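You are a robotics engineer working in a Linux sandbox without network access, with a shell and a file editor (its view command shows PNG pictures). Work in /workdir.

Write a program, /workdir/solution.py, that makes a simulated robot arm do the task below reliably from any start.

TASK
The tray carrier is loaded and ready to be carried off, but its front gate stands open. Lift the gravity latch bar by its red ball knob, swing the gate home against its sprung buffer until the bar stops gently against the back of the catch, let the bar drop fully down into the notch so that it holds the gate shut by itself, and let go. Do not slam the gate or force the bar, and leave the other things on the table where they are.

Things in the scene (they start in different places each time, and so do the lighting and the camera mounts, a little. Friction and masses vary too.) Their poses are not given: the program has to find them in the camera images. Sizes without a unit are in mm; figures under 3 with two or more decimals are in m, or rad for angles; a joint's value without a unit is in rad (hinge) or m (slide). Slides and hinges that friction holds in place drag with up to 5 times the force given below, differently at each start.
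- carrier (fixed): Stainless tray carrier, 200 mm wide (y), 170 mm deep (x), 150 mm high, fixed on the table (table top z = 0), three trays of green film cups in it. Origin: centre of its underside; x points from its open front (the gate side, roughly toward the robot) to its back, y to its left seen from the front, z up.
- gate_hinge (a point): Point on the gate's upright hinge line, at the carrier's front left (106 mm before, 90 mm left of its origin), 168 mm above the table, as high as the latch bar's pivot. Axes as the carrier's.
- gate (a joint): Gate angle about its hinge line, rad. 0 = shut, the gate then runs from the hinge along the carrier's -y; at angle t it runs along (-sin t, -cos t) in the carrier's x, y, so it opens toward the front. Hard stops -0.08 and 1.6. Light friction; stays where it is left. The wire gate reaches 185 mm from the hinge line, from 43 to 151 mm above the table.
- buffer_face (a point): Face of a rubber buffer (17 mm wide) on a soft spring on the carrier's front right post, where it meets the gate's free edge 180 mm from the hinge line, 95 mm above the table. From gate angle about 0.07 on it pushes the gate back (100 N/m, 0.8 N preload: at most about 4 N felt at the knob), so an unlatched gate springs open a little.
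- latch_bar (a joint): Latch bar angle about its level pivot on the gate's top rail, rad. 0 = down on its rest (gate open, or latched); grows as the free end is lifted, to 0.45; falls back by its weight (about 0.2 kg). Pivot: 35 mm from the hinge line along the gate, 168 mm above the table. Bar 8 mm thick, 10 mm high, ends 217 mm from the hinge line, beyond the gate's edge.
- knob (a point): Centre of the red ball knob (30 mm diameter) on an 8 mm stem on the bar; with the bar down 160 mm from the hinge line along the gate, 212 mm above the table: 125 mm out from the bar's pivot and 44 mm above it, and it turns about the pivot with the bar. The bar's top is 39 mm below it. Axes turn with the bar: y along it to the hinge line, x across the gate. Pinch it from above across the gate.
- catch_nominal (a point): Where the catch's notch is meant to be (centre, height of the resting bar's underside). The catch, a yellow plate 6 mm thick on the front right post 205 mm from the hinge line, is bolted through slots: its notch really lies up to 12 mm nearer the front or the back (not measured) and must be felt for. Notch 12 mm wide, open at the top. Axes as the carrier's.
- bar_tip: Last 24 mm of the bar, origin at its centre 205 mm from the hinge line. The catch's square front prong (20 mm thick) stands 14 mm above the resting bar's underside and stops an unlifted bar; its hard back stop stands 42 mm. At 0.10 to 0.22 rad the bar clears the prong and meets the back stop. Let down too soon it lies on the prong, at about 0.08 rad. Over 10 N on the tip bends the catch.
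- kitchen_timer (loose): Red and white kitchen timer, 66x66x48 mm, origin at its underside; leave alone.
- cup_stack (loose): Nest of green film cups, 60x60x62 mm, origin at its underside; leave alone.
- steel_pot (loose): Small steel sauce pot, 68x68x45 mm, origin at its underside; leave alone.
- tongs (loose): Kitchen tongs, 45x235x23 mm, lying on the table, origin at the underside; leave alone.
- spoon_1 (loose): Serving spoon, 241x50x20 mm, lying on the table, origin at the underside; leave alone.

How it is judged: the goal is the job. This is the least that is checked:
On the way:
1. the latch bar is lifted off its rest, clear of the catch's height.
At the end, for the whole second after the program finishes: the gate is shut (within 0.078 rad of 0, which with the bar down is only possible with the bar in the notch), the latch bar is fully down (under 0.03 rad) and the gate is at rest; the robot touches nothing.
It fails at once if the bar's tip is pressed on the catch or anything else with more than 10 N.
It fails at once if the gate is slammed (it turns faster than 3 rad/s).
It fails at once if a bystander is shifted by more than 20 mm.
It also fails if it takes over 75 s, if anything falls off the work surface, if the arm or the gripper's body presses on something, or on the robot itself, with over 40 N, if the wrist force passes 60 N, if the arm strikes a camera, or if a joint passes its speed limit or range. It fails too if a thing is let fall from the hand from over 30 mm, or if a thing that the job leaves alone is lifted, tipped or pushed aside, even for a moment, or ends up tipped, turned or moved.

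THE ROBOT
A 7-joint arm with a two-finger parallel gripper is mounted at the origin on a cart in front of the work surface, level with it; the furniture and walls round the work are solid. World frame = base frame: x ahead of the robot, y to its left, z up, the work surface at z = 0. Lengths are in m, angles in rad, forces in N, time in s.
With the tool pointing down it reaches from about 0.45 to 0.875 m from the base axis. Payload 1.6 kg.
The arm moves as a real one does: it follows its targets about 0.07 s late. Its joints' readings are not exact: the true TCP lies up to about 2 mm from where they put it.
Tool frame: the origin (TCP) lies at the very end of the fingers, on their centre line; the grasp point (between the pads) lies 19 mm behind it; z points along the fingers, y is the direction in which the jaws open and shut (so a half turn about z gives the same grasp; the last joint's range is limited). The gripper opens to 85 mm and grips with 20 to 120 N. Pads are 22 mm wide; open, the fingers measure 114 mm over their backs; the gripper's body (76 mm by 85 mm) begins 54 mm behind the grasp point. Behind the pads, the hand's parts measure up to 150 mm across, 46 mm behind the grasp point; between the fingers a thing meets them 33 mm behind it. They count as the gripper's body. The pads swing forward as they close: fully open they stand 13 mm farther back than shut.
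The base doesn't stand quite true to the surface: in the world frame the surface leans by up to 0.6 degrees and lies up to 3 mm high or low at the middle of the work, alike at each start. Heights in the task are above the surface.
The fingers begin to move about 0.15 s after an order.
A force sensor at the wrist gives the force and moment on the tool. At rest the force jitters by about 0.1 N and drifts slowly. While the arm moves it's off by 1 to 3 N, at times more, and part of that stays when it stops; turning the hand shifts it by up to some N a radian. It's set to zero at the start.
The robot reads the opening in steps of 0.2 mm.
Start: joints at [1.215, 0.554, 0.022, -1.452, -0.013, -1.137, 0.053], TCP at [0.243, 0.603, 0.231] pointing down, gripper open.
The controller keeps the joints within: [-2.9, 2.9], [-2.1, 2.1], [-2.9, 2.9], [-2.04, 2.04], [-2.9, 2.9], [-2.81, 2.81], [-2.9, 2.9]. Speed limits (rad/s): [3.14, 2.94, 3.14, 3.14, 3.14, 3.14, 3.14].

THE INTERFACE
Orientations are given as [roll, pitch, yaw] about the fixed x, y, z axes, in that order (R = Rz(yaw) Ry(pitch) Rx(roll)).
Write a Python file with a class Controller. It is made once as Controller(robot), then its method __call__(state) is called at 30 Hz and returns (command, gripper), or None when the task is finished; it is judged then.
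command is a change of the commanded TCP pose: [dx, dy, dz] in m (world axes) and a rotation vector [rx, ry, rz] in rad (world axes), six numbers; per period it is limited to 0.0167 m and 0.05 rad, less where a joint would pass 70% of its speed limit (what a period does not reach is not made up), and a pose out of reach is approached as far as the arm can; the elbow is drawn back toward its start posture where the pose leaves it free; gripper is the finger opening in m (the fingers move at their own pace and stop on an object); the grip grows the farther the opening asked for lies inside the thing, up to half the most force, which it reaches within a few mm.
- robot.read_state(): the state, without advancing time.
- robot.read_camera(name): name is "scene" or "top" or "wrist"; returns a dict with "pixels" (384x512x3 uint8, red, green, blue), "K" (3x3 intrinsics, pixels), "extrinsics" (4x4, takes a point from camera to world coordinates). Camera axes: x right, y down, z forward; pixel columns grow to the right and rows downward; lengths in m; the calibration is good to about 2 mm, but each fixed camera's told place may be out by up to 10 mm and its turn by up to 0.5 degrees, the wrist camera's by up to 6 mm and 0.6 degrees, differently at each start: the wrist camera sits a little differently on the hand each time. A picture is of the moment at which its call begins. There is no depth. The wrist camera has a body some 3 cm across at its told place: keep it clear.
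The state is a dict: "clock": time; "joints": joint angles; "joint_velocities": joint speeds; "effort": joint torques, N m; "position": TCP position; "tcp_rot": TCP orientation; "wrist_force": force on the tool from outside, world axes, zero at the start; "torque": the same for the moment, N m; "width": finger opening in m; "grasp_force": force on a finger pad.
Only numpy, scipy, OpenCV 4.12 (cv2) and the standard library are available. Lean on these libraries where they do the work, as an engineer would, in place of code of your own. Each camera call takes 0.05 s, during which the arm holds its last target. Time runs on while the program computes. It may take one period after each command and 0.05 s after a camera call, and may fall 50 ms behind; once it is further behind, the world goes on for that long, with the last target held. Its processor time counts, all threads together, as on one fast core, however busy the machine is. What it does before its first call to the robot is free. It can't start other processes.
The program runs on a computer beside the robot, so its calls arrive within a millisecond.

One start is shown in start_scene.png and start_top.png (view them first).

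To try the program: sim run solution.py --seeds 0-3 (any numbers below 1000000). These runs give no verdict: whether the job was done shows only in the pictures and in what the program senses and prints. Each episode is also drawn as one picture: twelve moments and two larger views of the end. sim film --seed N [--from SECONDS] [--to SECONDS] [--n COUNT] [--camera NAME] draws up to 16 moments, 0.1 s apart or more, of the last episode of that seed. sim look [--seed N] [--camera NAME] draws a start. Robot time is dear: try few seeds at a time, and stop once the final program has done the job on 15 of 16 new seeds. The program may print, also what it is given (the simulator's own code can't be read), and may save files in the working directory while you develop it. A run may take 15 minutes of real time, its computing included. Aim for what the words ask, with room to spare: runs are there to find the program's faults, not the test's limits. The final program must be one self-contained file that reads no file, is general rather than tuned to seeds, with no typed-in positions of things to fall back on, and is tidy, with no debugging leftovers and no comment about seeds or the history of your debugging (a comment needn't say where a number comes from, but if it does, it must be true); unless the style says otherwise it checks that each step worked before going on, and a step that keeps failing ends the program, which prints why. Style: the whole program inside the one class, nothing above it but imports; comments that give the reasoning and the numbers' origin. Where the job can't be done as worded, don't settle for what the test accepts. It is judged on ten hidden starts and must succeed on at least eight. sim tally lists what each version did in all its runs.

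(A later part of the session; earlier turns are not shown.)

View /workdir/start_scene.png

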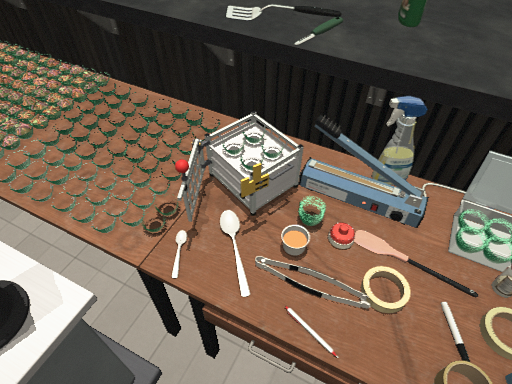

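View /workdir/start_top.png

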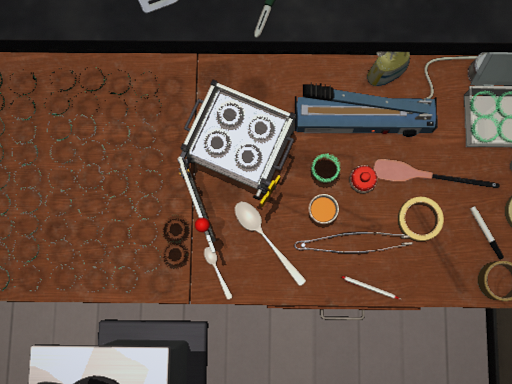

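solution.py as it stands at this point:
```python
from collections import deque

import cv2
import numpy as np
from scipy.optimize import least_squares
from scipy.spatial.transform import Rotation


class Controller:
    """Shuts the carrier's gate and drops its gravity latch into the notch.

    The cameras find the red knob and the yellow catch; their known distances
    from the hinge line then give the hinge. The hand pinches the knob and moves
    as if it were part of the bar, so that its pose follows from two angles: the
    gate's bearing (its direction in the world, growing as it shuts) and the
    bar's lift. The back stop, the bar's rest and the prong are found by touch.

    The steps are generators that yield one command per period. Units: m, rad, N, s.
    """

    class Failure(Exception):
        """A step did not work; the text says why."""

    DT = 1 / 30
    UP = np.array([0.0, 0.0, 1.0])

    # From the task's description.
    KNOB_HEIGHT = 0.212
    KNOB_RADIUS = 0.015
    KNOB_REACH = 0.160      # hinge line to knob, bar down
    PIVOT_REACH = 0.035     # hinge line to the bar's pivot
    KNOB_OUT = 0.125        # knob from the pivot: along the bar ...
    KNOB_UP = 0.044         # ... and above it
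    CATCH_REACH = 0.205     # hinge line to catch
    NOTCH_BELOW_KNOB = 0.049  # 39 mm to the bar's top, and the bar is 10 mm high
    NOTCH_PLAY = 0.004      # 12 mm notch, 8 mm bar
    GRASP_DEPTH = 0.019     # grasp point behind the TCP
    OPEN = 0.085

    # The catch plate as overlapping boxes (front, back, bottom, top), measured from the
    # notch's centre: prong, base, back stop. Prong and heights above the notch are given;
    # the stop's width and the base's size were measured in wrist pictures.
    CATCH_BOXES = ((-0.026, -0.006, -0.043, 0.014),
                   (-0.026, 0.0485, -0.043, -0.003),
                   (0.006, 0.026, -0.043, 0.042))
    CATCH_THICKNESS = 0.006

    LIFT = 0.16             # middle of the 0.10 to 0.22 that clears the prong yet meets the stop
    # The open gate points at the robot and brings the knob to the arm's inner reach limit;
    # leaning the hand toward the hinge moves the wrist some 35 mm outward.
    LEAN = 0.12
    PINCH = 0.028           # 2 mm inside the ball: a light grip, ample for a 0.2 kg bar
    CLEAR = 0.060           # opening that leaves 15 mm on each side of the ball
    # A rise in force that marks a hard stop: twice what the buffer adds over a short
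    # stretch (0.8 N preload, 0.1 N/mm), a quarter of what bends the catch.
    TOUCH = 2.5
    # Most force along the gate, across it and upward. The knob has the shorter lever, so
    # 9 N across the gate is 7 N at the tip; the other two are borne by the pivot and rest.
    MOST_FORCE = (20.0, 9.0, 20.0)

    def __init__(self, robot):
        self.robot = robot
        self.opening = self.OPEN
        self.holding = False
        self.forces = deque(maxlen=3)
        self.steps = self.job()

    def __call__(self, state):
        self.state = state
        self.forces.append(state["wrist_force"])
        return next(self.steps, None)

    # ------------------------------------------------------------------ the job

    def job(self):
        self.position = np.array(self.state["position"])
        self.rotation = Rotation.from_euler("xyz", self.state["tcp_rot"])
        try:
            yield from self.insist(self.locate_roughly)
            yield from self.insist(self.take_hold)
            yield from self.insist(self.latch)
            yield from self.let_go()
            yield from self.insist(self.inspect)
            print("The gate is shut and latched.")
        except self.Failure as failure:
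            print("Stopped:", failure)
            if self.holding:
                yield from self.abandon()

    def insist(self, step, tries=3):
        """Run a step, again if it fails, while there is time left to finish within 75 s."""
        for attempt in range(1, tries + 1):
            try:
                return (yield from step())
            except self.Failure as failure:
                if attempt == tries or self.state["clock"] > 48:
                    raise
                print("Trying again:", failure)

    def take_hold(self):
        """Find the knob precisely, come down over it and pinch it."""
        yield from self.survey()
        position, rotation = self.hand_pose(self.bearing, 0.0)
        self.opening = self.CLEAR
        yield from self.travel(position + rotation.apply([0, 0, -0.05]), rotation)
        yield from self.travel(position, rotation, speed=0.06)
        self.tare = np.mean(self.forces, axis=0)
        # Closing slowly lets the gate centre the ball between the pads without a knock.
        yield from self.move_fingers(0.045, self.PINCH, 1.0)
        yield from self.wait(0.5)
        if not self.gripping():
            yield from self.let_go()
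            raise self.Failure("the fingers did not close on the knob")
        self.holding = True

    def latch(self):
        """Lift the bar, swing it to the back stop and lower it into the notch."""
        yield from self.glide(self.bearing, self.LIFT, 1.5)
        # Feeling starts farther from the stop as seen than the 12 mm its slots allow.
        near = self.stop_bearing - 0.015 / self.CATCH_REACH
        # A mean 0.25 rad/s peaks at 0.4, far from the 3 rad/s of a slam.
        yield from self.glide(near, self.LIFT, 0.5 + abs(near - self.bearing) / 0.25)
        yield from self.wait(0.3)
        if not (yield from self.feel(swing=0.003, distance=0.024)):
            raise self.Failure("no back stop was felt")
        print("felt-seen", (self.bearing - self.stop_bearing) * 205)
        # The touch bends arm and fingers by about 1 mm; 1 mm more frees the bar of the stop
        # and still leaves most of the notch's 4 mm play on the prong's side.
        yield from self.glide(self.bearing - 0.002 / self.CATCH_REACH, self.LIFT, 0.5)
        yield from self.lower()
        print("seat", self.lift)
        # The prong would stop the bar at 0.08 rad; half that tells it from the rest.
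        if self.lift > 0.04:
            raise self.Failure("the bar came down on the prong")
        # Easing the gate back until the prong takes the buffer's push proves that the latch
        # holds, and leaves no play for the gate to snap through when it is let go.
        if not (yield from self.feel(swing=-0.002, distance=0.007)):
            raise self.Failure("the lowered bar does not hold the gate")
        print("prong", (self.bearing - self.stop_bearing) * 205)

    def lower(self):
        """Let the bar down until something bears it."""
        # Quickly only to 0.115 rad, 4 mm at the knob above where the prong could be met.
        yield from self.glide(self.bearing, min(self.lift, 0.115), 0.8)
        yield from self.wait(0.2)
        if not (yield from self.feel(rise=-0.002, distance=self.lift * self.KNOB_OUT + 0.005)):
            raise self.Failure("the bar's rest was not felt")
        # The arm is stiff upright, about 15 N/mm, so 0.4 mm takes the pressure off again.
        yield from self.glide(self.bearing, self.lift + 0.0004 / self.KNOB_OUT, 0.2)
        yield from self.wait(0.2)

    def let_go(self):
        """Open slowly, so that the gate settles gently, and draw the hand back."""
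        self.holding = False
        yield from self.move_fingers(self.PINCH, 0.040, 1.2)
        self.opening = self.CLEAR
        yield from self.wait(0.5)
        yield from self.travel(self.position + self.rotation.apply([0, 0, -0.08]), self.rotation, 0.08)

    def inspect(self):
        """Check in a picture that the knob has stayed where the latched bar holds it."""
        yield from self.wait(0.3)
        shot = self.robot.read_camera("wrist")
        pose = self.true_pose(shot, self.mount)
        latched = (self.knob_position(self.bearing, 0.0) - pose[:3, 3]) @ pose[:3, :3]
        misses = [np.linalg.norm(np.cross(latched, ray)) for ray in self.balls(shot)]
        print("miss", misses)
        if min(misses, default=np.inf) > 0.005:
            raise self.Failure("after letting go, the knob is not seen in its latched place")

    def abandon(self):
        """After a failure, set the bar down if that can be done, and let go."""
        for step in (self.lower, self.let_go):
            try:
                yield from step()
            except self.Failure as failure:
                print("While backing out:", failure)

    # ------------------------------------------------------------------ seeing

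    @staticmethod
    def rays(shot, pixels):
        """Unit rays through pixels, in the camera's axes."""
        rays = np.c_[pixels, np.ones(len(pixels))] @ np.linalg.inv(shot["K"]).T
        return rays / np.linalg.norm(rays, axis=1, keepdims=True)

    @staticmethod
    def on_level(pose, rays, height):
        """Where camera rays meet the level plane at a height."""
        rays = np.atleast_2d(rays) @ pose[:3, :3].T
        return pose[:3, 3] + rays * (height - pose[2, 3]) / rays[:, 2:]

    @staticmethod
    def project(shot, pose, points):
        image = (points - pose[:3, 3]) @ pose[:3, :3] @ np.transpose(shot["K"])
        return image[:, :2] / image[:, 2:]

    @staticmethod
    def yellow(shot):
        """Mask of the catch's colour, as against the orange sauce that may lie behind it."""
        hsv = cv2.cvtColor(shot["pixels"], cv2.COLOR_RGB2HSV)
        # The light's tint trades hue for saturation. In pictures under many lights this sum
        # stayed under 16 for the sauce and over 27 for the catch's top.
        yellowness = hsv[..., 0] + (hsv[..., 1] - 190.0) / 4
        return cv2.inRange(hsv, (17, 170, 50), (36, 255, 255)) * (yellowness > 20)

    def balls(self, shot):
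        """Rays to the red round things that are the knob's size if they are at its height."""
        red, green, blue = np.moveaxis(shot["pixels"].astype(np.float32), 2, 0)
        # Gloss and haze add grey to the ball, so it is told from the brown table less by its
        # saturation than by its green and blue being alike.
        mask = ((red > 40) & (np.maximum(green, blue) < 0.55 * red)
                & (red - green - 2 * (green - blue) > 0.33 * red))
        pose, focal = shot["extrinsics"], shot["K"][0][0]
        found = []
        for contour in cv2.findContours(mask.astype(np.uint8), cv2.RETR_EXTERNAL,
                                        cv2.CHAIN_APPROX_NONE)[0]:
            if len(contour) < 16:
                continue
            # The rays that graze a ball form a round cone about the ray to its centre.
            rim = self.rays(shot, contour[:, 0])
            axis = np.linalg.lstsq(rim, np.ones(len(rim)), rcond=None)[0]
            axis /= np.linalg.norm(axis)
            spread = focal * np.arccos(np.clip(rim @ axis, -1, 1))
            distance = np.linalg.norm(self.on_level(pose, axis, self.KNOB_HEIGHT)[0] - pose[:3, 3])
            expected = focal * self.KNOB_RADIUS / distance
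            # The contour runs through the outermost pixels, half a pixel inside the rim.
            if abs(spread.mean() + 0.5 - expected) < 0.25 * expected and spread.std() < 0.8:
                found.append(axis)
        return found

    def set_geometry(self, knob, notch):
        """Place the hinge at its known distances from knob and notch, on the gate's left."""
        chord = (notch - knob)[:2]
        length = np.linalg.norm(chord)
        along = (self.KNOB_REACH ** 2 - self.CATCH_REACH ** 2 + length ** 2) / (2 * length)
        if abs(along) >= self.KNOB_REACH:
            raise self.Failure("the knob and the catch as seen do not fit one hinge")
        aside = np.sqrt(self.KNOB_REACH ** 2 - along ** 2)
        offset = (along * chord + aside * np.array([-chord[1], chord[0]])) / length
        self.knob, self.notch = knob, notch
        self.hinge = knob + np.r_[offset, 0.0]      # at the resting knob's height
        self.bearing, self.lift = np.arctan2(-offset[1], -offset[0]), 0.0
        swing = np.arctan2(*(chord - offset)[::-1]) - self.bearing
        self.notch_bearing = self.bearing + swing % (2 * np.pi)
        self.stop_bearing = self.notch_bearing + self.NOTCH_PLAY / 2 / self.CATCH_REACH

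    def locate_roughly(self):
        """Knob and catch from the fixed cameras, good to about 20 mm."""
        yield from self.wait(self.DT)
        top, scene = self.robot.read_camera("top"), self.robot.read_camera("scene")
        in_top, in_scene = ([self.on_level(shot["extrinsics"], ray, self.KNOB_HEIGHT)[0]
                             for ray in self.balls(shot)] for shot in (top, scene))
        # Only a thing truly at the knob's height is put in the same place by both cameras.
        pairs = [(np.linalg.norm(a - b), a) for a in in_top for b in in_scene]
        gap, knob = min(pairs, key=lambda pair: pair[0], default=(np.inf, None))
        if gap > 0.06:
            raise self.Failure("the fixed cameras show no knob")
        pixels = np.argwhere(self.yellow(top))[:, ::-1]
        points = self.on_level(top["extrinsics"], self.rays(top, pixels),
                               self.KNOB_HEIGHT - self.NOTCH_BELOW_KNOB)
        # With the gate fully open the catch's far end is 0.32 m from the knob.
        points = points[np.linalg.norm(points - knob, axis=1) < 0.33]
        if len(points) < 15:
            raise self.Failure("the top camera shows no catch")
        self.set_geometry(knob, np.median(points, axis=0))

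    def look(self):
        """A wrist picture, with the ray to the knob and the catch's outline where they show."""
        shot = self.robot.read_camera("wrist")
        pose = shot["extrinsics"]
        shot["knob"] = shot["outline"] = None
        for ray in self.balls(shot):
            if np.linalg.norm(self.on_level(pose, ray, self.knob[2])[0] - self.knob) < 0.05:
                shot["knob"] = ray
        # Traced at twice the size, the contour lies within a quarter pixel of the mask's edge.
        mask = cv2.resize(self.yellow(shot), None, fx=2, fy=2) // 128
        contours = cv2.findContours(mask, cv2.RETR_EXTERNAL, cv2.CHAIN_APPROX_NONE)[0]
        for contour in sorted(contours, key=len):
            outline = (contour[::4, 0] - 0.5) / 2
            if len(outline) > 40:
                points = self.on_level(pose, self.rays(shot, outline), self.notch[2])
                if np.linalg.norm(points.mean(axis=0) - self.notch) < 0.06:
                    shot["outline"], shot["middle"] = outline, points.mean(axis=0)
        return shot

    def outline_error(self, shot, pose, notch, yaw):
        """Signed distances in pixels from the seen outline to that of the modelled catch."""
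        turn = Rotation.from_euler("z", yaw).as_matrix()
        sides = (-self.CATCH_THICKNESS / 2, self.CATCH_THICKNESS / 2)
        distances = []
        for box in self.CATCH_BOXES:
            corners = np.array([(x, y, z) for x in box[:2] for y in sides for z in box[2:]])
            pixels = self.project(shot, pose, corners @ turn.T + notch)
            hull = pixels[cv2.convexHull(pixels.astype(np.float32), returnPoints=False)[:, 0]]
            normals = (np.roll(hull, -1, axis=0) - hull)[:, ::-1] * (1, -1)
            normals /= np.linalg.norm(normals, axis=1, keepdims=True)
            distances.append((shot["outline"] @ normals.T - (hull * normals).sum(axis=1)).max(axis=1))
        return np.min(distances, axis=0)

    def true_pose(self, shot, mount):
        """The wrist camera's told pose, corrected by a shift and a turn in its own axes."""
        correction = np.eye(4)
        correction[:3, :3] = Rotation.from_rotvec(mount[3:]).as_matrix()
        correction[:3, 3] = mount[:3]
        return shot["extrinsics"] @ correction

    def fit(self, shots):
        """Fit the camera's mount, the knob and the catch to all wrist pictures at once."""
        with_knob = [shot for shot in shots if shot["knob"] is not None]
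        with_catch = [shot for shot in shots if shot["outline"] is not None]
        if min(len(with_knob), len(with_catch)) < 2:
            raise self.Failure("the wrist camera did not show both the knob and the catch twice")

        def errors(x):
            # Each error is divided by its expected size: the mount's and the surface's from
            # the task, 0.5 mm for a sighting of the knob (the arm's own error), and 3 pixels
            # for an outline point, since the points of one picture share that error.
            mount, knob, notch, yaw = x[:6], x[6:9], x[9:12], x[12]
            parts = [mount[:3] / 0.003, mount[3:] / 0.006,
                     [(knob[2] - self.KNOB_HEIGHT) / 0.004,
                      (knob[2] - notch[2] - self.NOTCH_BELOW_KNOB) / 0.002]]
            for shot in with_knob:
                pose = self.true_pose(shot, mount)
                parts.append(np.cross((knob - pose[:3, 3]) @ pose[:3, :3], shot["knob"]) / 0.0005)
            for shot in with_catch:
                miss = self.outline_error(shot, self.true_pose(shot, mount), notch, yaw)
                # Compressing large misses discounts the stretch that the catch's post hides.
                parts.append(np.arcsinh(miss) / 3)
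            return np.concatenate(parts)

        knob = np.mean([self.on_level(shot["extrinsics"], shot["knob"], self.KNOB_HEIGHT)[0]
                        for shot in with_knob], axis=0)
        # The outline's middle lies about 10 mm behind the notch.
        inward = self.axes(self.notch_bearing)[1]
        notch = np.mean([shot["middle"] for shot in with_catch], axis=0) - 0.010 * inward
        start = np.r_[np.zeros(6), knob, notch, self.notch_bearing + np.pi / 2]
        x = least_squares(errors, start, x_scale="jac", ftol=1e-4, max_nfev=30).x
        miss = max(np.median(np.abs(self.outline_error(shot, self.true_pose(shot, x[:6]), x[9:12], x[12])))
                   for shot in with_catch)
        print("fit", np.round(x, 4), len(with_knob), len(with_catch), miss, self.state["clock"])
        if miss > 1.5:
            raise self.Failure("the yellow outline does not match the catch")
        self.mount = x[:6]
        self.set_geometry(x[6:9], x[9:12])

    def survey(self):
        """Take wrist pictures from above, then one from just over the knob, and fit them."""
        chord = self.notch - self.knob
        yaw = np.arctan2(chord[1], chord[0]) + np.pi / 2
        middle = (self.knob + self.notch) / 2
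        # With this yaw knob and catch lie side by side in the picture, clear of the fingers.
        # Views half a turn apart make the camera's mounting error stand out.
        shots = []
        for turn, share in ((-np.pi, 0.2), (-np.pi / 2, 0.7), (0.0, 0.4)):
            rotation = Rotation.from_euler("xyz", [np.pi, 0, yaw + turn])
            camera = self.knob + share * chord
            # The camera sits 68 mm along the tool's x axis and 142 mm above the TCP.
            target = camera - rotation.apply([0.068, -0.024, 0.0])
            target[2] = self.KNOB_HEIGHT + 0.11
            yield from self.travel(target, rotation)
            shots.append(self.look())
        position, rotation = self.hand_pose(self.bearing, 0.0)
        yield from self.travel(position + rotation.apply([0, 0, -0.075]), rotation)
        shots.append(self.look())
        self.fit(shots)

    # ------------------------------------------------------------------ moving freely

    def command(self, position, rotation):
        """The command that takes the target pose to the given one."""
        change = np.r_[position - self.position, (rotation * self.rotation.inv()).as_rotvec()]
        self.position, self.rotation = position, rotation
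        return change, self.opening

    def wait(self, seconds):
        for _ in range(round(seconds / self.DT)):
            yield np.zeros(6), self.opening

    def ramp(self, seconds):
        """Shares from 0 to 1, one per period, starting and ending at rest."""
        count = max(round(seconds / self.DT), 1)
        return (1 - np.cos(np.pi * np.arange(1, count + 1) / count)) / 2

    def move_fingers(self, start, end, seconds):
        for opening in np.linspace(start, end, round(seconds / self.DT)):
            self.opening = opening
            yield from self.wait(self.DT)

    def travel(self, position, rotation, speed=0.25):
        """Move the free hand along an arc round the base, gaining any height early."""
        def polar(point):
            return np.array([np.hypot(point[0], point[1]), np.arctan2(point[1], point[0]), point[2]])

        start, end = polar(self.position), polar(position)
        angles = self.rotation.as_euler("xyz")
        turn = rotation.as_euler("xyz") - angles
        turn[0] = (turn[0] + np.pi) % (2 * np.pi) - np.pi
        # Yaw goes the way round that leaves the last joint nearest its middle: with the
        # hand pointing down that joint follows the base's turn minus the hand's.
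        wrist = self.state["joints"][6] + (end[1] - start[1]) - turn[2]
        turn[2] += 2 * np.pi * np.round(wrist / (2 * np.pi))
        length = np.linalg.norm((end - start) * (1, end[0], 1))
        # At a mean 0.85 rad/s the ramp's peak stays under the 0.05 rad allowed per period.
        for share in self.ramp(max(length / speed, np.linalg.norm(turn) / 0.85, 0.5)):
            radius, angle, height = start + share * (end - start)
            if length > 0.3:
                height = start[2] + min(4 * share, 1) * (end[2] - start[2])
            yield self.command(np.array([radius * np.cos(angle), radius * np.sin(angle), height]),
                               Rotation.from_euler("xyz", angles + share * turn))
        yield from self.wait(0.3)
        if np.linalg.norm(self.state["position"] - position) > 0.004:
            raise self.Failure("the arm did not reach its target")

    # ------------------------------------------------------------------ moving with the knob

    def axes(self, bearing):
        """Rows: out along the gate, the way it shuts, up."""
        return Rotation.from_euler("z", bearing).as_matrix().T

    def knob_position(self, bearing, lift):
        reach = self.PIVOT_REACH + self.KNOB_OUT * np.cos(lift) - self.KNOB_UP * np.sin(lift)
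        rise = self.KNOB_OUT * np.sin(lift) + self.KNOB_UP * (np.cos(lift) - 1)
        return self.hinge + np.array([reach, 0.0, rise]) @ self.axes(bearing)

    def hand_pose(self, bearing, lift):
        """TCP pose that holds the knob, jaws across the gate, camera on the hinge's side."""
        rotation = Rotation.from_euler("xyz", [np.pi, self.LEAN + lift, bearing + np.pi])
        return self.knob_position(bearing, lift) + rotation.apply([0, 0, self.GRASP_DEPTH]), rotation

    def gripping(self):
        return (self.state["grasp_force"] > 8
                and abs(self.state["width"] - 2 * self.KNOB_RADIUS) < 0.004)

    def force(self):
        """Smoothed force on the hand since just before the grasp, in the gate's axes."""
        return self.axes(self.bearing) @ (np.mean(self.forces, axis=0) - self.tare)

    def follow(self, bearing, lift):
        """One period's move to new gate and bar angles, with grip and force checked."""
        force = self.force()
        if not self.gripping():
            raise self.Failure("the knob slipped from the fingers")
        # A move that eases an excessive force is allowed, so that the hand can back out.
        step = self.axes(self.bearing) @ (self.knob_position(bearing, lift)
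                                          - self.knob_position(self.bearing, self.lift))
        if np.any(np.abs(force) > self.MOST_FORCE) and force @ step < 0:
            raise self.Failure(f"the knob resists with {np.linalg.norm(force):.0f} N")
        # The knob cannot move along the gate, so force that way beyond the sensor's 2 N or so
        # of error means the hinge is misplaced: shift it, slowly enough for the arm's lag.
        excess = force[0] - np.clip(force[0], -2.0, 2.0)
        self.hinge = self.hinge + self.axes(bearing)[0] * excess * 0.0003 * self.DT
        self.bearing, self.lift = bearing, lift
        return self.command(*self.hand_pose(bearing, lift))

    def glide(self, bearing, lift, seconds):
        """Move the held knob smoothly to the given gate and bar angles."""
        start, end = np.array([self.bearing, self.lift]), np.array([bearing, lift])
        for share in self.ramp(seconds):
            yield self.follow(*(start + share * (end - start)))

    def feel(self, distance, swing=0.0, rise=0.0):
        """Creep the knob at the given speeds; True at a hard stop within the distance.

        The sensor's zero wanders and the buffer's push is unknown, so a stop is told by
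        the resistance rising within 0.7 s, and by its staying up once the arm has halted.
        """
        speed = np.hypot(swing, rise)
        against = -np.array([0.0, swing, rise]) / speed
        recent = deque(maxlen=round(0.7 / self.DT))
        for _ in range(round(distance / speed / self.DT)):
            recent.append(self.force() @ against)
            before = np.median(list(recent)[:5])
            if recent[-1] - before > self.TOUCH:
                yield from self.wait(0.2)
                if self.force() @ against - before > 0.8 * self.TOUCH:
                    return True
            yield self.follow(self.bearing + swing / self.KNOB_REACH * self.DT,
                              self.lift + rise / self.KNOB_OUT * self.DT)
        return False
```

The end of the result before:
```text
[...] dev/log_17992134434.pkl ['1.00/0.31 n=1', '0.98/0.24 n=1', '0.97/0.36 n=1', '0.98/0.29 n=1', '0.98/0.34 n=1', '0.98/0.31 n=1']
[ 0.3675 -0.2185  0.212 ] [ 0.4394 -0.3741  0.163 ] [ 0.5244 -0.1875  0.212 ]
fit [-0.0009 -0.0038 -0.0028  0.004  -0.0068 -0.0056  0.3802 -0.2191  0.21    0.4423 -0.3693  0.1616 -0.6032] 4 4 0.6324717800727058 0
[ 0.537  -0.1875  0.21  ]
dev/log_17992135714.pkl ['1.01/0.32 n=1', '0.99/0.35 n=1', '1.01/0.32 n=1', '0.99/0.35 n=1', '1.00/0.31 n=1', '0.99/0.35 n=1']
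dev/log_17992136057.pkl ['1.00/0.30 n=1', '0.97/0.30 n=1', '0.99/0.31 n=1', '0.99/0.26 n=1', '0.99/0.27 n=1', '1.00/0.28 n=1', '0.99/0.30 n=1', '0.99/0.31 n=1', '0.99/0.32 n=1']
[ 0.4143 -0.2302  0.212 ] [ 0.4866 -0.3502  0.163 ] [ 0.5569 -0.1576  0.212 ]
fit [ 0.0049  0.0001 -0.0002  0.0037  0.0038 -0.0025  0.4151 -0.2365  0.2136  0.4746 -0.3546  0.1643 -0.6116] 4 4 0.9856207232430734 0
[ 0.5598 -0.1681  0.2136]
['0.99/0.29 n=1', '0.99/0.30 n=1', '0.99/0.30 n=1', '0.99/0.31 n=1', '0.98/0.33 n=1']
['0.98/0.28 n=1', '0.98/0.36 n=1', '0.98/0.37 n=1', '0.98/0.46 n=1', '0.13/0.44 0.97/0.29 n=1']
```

```bash
cd /workdir; cat > dev/ov.py <<'E'
import sys; sys.path.insert(0,'.')
import pickle,cv2,numpy as np,glob
from solution import Controller, Rotation
np.set_printoptions(linewidth=220,precision=4,suppress=True)
rows=[]
for f in sys.argv[1:]:
    C=Controller(None)
    S=pickle.load(open(f,'rb'))['shots']; W=[s for n,s in S if n=='wrist'][:4]
    class R:
        q=[S[0][1],S[1][1]]+W
        def read_camera(s,n): return dict(s.q.pop(0))
    C.robot=R(); C.state={'clock':0}; list(C.locate_roughly()); sh=[C.look() for _ in W]
    oe=C.outline_error; last={}
    def w(shot,pose,notch,yaw): last['y']=yaw; return oe(shot,pose,notch,yaw)
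    C.outline_error=w; C.fit(sh); yaw=last['y']; print('skew',yaw-C.notch_bearing-np.pi/2)
    row=[]
    for s in sh:
        E=C.true_pose(s,C.mount); Z=4; im=cv2.resize(s['pixels'][...,::-1],None,fx=Z,fy=Z,interpolation=cv2.INTER_NEAREST); T=Rotation.from_euler('z',yaw).as_matrix()
        for b in C.CATCH_BOXES:
            P=C.project(s,E,np.array([(x,y,z) for x in b[:2] for y in (-.003,.003) for z in b[2:]])@T.T+C.notch)
            cv2.polylines(im,[cv2.convexHull(np.round(P*Z+1.5).astype(np.int32))],True,(255,0,0))
        if s['outline'] is not None:
            print(np.median(abs(oe(s,E,C.notch,yaw))).round(2),end=' ')
            for q in s['outline']: cv2.circle(im,tuple(np.round(q*Z+1.5).astype(int)),1,(255,0,255),-1)
        c=(C.project(s,E,C.notch[None]+T[:,0]*.01)[0]*Z).astype(int); r=250
        row.append(cv2.copyMakeBorder(im,r,r,r,r,0)[c[1]:c[1]+2*r,c[0]:c[0]+2*r])
    print(); rows.append(np.hstack(row))
cv2.imwrite('m.png',np.vstack(rows))
E
python3 dev/ov.py dev/log_17992136057.pkl dev/log_17992134434.pkl
```

View /workdir/m.png

```text
fit [ 0.0049  0.0001 -0.0002  0.0037  0.0038 -0.0025  0.4151 -0.2365  0.2136  0.4746 -0.3546  0.1643 -0.6116] 4 4 0.9856207232430734 0
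skew -0.18308974591202976
0.99 0.98 0.73 0.78 
fit [-0.0009 -0.0038 -0.0028  0.004  -0.0068 -0.0056  0.3802 -0.2191  0.21    0.4423 -0.3693  0.1616 -0.6032] 4 4 0.6324717800727058 0
skew -0.12269247878874556
0.28 0.33 0.27 0.63
```

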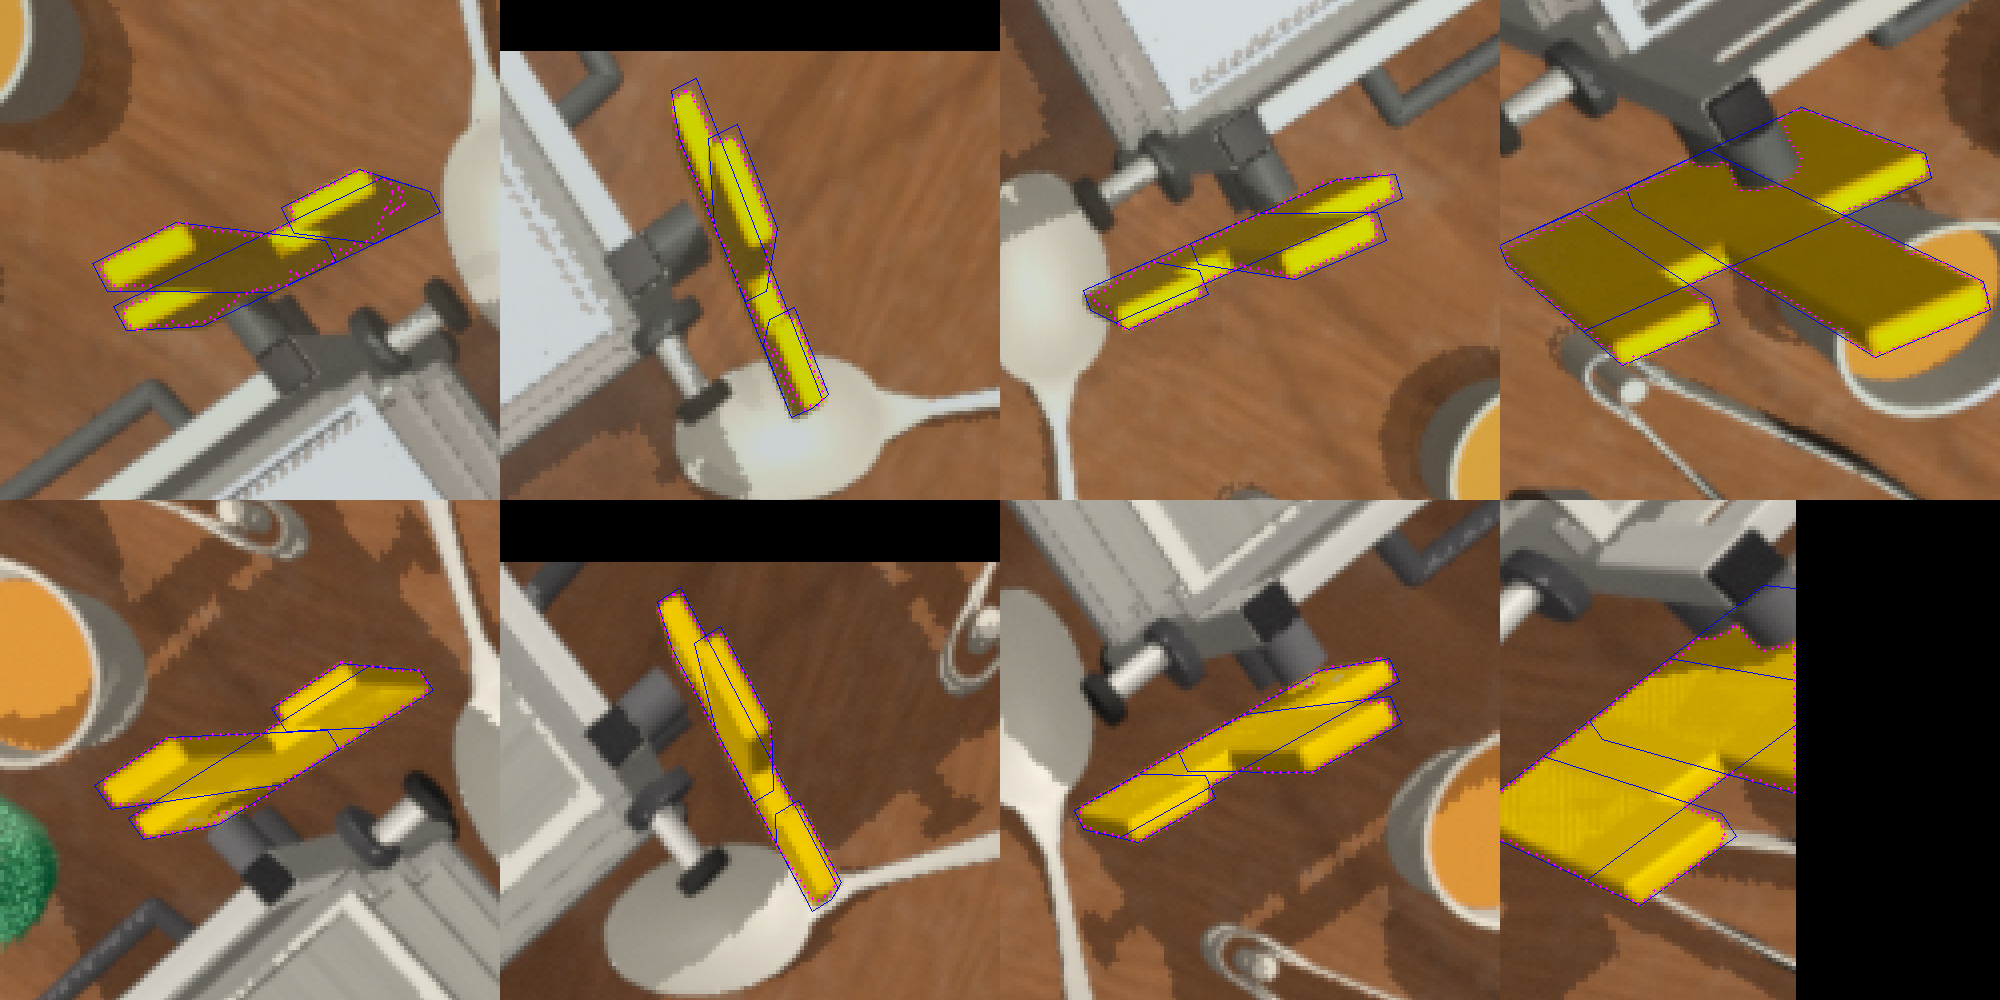

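```bash
cd /workdir; python3 - <<'E'
s=open('solution.py').read()
def rep(a,b):
    global s
    assert s.count(a)==1,a
    s=s.replace(a,b)
i=s.index('    def yellow(shot)'); j=s.index('    def balls')
s=s[:i]+'''    def yellow(shot, shaded=False):
        """Mask of the catch's colour, as against the orange sauce that may lie behind it."""
        hsv = cv2.cvtColor(shot["pixels"], cv2.COLOR_RGB2HSV)
        # The light's tint trades hue for saturation. In top pictures under many lights this
        # sum was under 16 for the sauce and over 27 for the catch.
        yellowness = hsv[..., 0] + (hsv[..., 1] - 190.0) / 4
        mask = cv2.inRange(hsv, (17, 170, 50), (36, 255, 255)) * (yellowness > 21)
        if shaded:
            # Haze pales the plate's shaded faces, but they are darker than the lit sauce.
            mask |= cv2.inRange(hsv, (20, 130, 50), (36, 255, 155))
        return mask

'''+s[j:]
rep("cv2.resize(self.yellow(shot), None","cv2.resize(self.yellow(shot, shaded=True), None")
rep("""            if len(outline) > 40:
""","""            # The picture's border is no edge of the catch.
            outline = outline[np.all((outline > 1) & (outline < (510, 382)), axis=1)]
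            if len(outline) > 40:
""")
rep("if miss > 1.5:","if miss > 2.0:")
open('solution.py','w').write(s)
E
python3 dev/ov.py dev/log_17992136057.pkl dev/log_17992134434.pkl
cat solution.py dev/tail.py > dev/logged.py; sim run dev/logged.py --seeds 16,20,22,25
```

```text
fit [ 0.0046  0.0006 -0.0001  0.0059  0.0049 -0.0027  0.4151 -0.2365  0.2135  0.4746 -0.3543  0.1644 -0.606 ] 4 4 0.7176080163550296 0
skew -0.1780844712795886
0.67 0.5 0.55 0.72 
fit [-0.0009 -0.0038 -0.0028  0.0041 -0.0069 -0.0055  0.3802 -0.2191  0.21    0.4423 -0.3693  0.1616 -0.6045] 4 4 0.5696704504912873 0
skew -0.12374938524057333
0.28 0.35 0.26 0.57 
seed 16: ran (37.98 s, 0.09 s of it while the program computed)
  peaks (forces smoothed over 0.04 s; joint_speed as a share of its limit): {'wrist_N': 6.65, 'joint_speed': 0.58}
  printed:
    fit [ 0.0013 -0.0028 -0.0006  0.0046 -0.0023 -0.0059  0.3897 -0.2082  0.2126
      0.4677 -0.3661  0.1643 -0.598 ] 4 4 0.901816229625183 10.15
    felt-seen -2.0593750000000846
    seat 0.012600000000000501
    prong -7.0489583333338866
    miss [np.float64(0.0012122461341582075)]
    The gate is shut and latched.
    dev/log_17992139048.pkl
seed 20: ran (38.08 s)
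  peaks (forces smoothed over 0.04 s; joint_speed as a share of its limit): {'wrist_N': 7.13, 'joint_speed': 0.43}
  printed:
    fit [-4.000e-04  4.000e-04  0.000e+00  5.900e-03  2.100e-03 -2.000e-04
      3.826e-01 -2.729e-01  2.120e-01  4.642e-01 -3.960e-01  1.631e-01
     -4.559e-01] 4 4 0.737903897743724 10.0167
    felt-seen -1.0343749999978302
    seat 0.009933333333333834
    prong -7.646874999998553
    miss [np.float64(0.002144838577038393)]
    The gate is shut and latched.
    dev/log_17992139033.pkl
seed 22: ran (37.28 s)
  peaks (forces smoothed over 0.04 s; joint_speed as a share of its limit): {'wrist_N': 8.23, 'joint_speed': 0.42}
  printed:
    fit [-6.000e-04 -1.200e-03 -2.300e-03  8.000e-04 -5.000e-04 -3.000e-04
      4.166e-01 -3.384e-01  2.111e-01  4.718e-01 -4.182e-01  1.619e-01
     -4.113e-01] 4 4 0.7814949003633274 9.95
    felt-seen -0.5218749999977501
    seat 0.0062000000000004985
    prong -7.561458333331873
    miss [np.float64(0.002523575302935339)]
    The gate is shut and latched.
    dev/log_17992139017.pkl
seed 25: ran (36.75 s)
  peaks (forces smoothed over 0.04 s; joint_speed as a share of its limit): {'wrist_N': 7.3, 'joint_speed': 0.43}
  printed:
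    fit [ 0.0029 -0.0021 -0.0015  0.0006  0.0064  0.0007  0.4039 -0.3029  0.2123
      0.4555 -0.3948  0.163  -0.5517] 4 4 0.7358332370036464 10.05
    felt-seen -0.7781249999979267
    seat 0.007800000000000499
    prong -6.109374999998449
    miss [np.float64(0.0012569072931548381)]
    The gate is shut and latched.
    dev/log_17992139029.pkl
seed 16 drawn, picture: /workdir/pics/film_10_16.png
seed 20 drawn, picture: /workdir/pics/film_10_20.png
seed 22 drawn, picture: /workdir/pics/film_10_22.png
seed 25 drawn, picture: /workdir/pics/film_10_25.png
4 run
```

```bash
cd /workdir; python3 dev/plot.py dev/log_179921390{48,33,17,29}.pkl; python3 - <<'E'
import pickle,cv2,numpy as np
r=[]
for n in (48,33,17,29):
    d=pickle.load(open(f'/workdir/dev/log_179921390{n}.pkl','rb')); r.append(cv2.resize(d['shots'][-1][1]['pixels'][150:290,220:360,::-1],None,fx=3,fy=3,interpolation=cv2.INTER_CUBIC))
    J=np.array([l['joints'] for l in d['log']]); print(J.min(0).round(2),J.max(0).round(2), max(l['grasp_force'] for l in d['log']), min(l['width'] for l in d['log']))
cv2.imwrite('/workdir/m1.png',np.hstack(r))
E
```

View /workdir/m.png

View /workdir/m1.png

```text
[-0.67  0.21 -0.62 -1.97 -0.3  -1.29 -1.6 ] [ 1.22  0.55  0.02 -1.39  0.23 -0.95  2.15] 24.619806110858917 0.028544
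[-0.8   0.25 -0.61 -1.94 -0.31 -1.3  -1.75] [ 1.22  0.55  0.06 -1.39  0.24 -0.92  1.92] 25.077223777770996 0.028544
[-0.88  0.3  -0.56 -1.82 -0.3  -1.31 -1.83] [ 1.22  0.55  0.15 -1.35  0.25 -0.91  1.79] 25.555409789085388 0.028544
[-0.82  0.24 -0.59 -1.87 -0.3  -1.3  -1.69] [ 1.22  0.55  0.07 -1.37  0.25 -0.94  1.92] 24.923534989356995 0.028544
```

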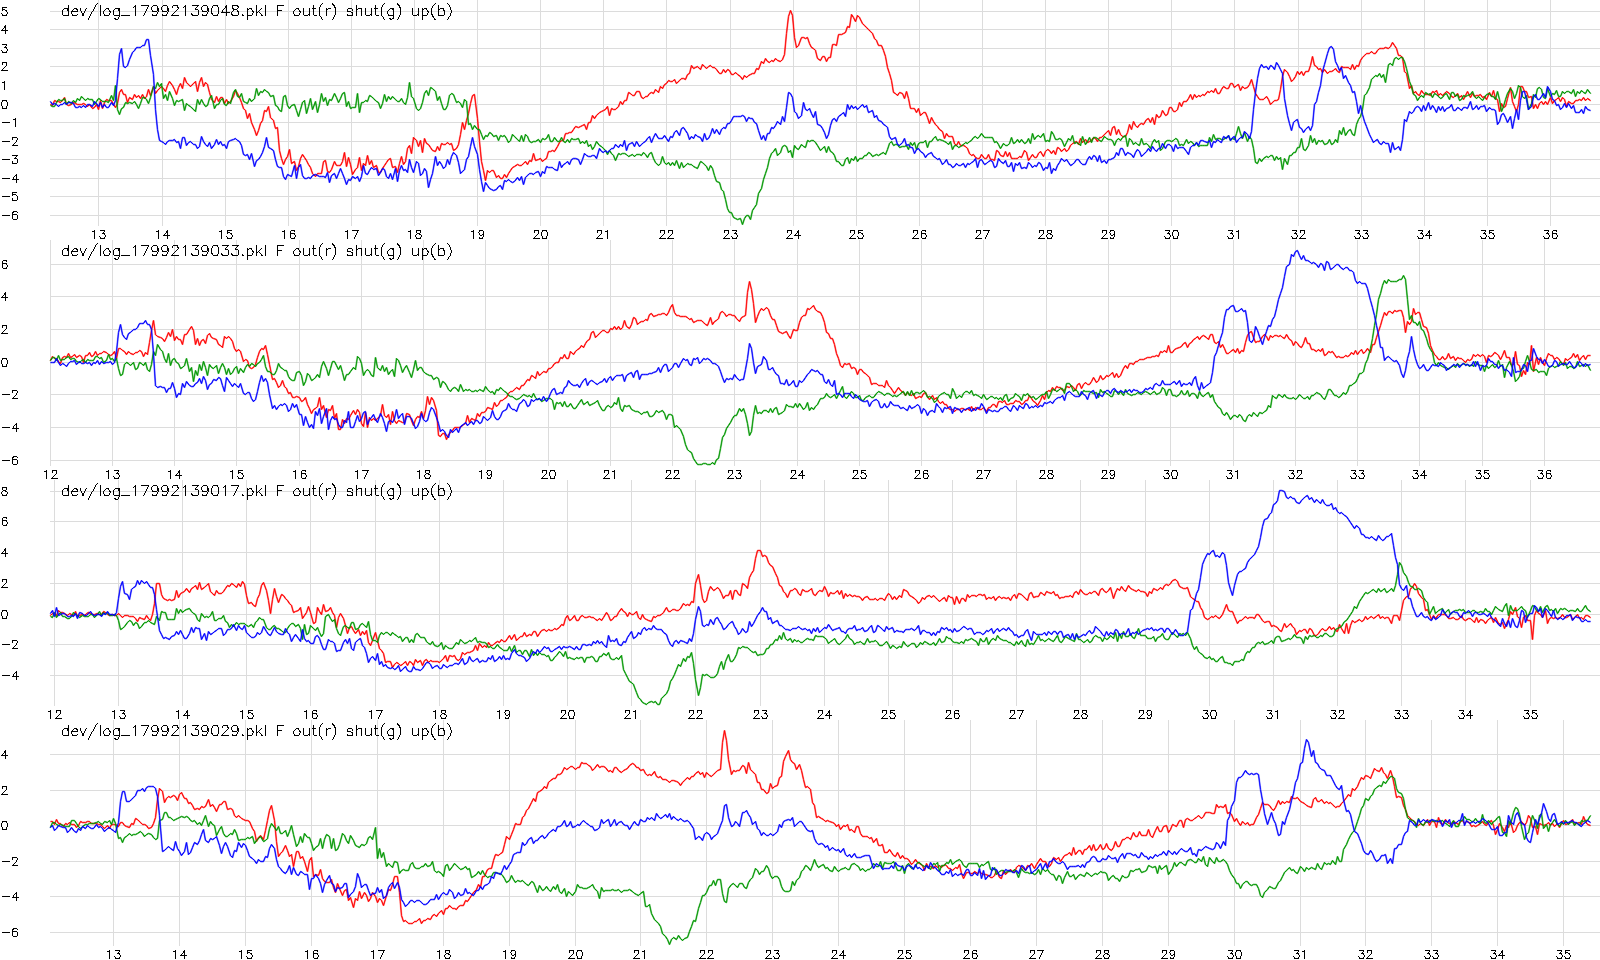

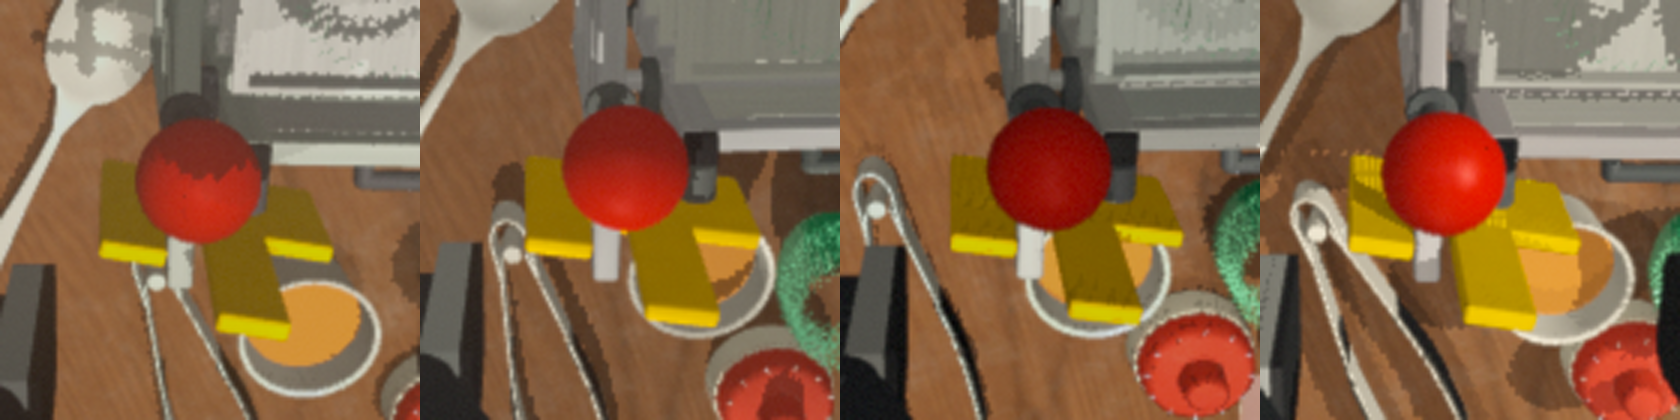

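```bash
cd /workdir; python3 - <<'E'
import pickle,numpy as np
for n in ('39048','39033','34434'):
    L=pickle.load(open(f'dev/log_179921{n}.pkl','rb'))['log']
    print([(round(l['clock'],1),round(float(l['joints'][3]),2)) for l in L[120:520:25]])
s=open('solution.py').read()
def rep(a,b):
    global s
    assert s.count(a)==1,a
    s=s.replace(a,b)
rep("""some 35 mm outward.
    LEAN = 0.12""","""some 60 mm outward.
    LEAN = 0.2""")
i=s.index("        yield from self.lower()\n        print"); j=s.index("    def let_go")
s=s[:i]+'''        yield from self.lower()
        print("seat", self.lift)
        # The prong would stop the bar at 0.08 rad; half that tells it from the rest.
        if self.lift > 0.04:
            raise self.Failure("the bar came down on the prong")
        # Easing the gate back until the prong takes the buffer's push proves that the latch
        # holds, and leaves no play for the gate to snap through when it is let go. The bar
        # is held 1.5 mm off its rest meanwhile, since the arm may sag as it reverses.
        yield from self.glide(self.bearing, self.lift + 0.0015 / self.KNOB_OUT, 0.4)
        if not (yield from self.feel(swing=-0.002, distance=0.007)):
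            raise self.Failure("the lowered bar does not hold the gate")
        print("prong", (self.bearing - self.stop_bearing) * 205)
        yield from self.glide(self.bearing + 0.001 / self.CATCH_REACH, self.lift, 0.3)
        yield from self.lower()
        print("seat2", self.lift)

    def lower(self):
        """Let the bar down until something bears it."""
        # Quickly only to 0.115 rad, 4 mm at the knob above where the prong could be met.
        if self.lift > 0.115:
            yield from self.glide(self.bearing, 0.115, 0.8)
        # The arm is stiff upright, about 15 N/mm, and runs on for 0.1 s: 3 N at 2 mm/s.
        if not (yield from self.feel(rise=-0.002, distance=self.lift * self.KNOB_OUT + 0.005)):
            raise self.Failure("the bar's rest was not felt")

'''+s[j:]
rep("""        yield from self.wait(0.3)
        if not (yield from self.feel(swing=0.003""","""        if not (yield from self.feel(swing=0.003""")
i=s.index("        speed = np.hypot(swing, rise)")
s=s[:i]+'''        yield from self.wait(0.25)
        speed = np.hypot(swing, rise)
        rates = np.array([swing / self.KNOB_REACH, rise / self.KNOB_OUT])
        recent = deque(maxlen=round(0.7 / self.DT))
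        for _ in range(round(distance / speed / self.DT)):
            angles = np.array([self.bearing, self.lift]) + rates * self.DT
            recent.append(self.resistance(*angles))
            before = np.median(list(recent)[:5])
            if recent[-1] - before > self.TOUCH:
                yield from self.wait(0.2)
                if self.resistance(*angles) - before > 0.8 * self.TOUCH:
                    return True
            yield self.follow(*angles)
        return False
'''
rep('''        step = self.axes(self.bearing) @ (self.knob_position(bearing, lift)
                                          - self.knob_position(self.bearing, self.lift))
        if np.any(np.abs(force) > self.MOST_FORCE) and force @ step < 0:
''','''        if np.any(np.abs(force) > self.MOST_FORCE) and self.resistance(bearing, lift) > 0:
''')
rep('''    def follow(self''','''    def resistance(self, bearing, lift):
        """The part of the force that opposes the knob's step to the given angles."""
        step = self.knob_position(bearing, lift) - self.knob_position(self.bearing, self.lift)
        return -self.force() @ self.axes(self.bearing) @ step / (np.linalg.norm(step) + 1e-12)

    def follow(self''')
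open('solution.py','w').write(s)
E
cat solution.py dev/tail.py > dev/logged.py; sim run dev/logged.py --seeds 16,21,22,28 | tee dev/out.txt; python3 dev/plot.py $(grep -o 'dev/log.*pkl' dev/out.txt)
```

View /workdir/m.png

```text
[(4.1, -1.62), (4.9, -1.65), (5.8, -1.69), (6.7, -1.73), (7.5, -1.74), (8.4, -1.74), (9.2, -1.73), (10.1, -1.88), (11.1, -1.91), (11.9, -1.97), (12.7, -1.97), (13.6, -1.96), (14.4, -1.92), (15.2, -1.85), (16.1, -1.85), (16.9, -1.83)]
[(4.1, -1.59), (5.0, -1.62), (5.8, -1.66), (6.7, -1.69), (7.5, -1.69), (8.4, -1.65), (9.2, -1.64), (10.1, -1.84), (11.0, -1.88), (11.8, -1.94), (12.6, -1.93), (13.5, -1.93), (14.3, -1.89), (15.1, -1.85), (16.0, -1.83), (16.8, -1.8)]
[(4.1, -1.64), (4.9, -1.68), (5.8, -1.72), (6.7, -1.77), (7.5, -1.78), (8.4, -1.77), (9.2, -1.76), (10.1, -1.9), (11.0, -1.92), (11.8, -1.98), (12.6, -1.98), (13.5, -1.98), (14.3, -1.95), (15.1, -1.87), (16.0, -1.86), (16.8, -1.85)]
seed 16: ran (39.92 s, 0.07 s of it while the program computed)
  peaks (forces smoothed over 0.04 s; joint_speed as a share of its limit): {'wrist_N': 6.89, 'joint_speed': 0.59}
  printed:
    fit [ 1.100e-03 -2.800e-03 -5.000e-04  4.800e-03 -1.700e-03 -5.600e-03
      3.897e-01 -2.082e-01  2.123e-01  4.678e-01 -3.663e-01  1.638e-01
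     -5.949e-01] 4 4 0.9315387803032422 10.1833
    felt-seen -2.0593750000000846
    seat 0.009400000000000502
    prong -7.305208333333927
    seat2 0.00913333333333383
    miss [np.float64(0.00048420443803088924)]
    The gate is shut and latched.
    dev/log_17992140075.pkl
seed 21: ran (39.88 s, 0.13 s of it while the program computed)
  peaks (forces smoothed over 0.04 s; joint_speed as a share of its limit): {'wrist_N': 6.67, 'joint_speed': 0.58}
  printed:
    fit [ 6.000e-04  1.500e-03  4.000e-04  1.000e-04 -5.400e-03 -4.800e-03
      4.043e-01 -2.152e-01  2.115e-01  4.805e-01 -3.705e-01  1.628e-01
     -5.921e-01] 4 4 0.8119920220611903 10.1833
    felt-seen -1.8031250000005905
    seat 0.008866666666667168
    prong -6.792708333334393
    seat2 0.008600000000000496
    miss [np.float64(0.0005217938844353286)]
    The gate is shut and latched.
    dev/log_17992140111.pkl
seed 22: ran (38.58 s, 0.07 s of it while the program computed)
  peaks (forces smoothed over 0.04 s; joint_speed as a share of its limit): {'wrist_N': 6.72, 'joint_speed': 0.42}
  printed:
    fit [-7.000e-04 -1.200e-03 -2.700e-03  4.000e-04 -3.000e-04 -1.000e-04
      4.166e-01 -3.384e-01  2.113e-01  4.718e-01 -4.182e-01  1.621e-01
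     -4.118e-01] 4 4 0.6728505064201329 9.95
    felt-seen -0.5218749999977501
    seat 0.0035333333333338324
    prong -6.1093749999983125
    seat2 0.0032666666666671604
    miss [np.float64(0.000409261411259988)]
    The gate is shut and latched.
    dev/log_17992140086.pkl
seed 28: ran (39.08 s, 0.1 s of it while the program computed)
  peaks (forces smoothed over 0.04 s; joint_speed as a share of its limit): {'wrist_N': 7.48, 'joint_speed': 0.43}
  printed:
    fit [ 2.300e-03  2.800e-03 -2.400e-03 -4.600e-03  3.000e-04 -4.900e-03
      4.190e-01 -2.258e-01  2.115e-01  4.693e-01 -3.436e-01  1.624e-01
     -6.138e-01] 4 4 0.734847274999872 10.2167
    felt-seen -1.4187500000027153
    seat 0.005133333333333833
    prong -6.750000000003238
    seat2 0.007000000000000495
    miss [np.float64(0.00031356999554711955)]
    The gate is shut and latched.
    dev/log_17992140121.pkl
seed 16 drawn, picture: /workdir/pics/film_14_16.png
seed 21 drawn, picture: /workdir/pics/film_14_21.png
seed 22 drawn, picture: /workdir/pics/film_14_22.png
seed 28 drawn, picture: /workdir/pics/film_14_28.png
4 run
```

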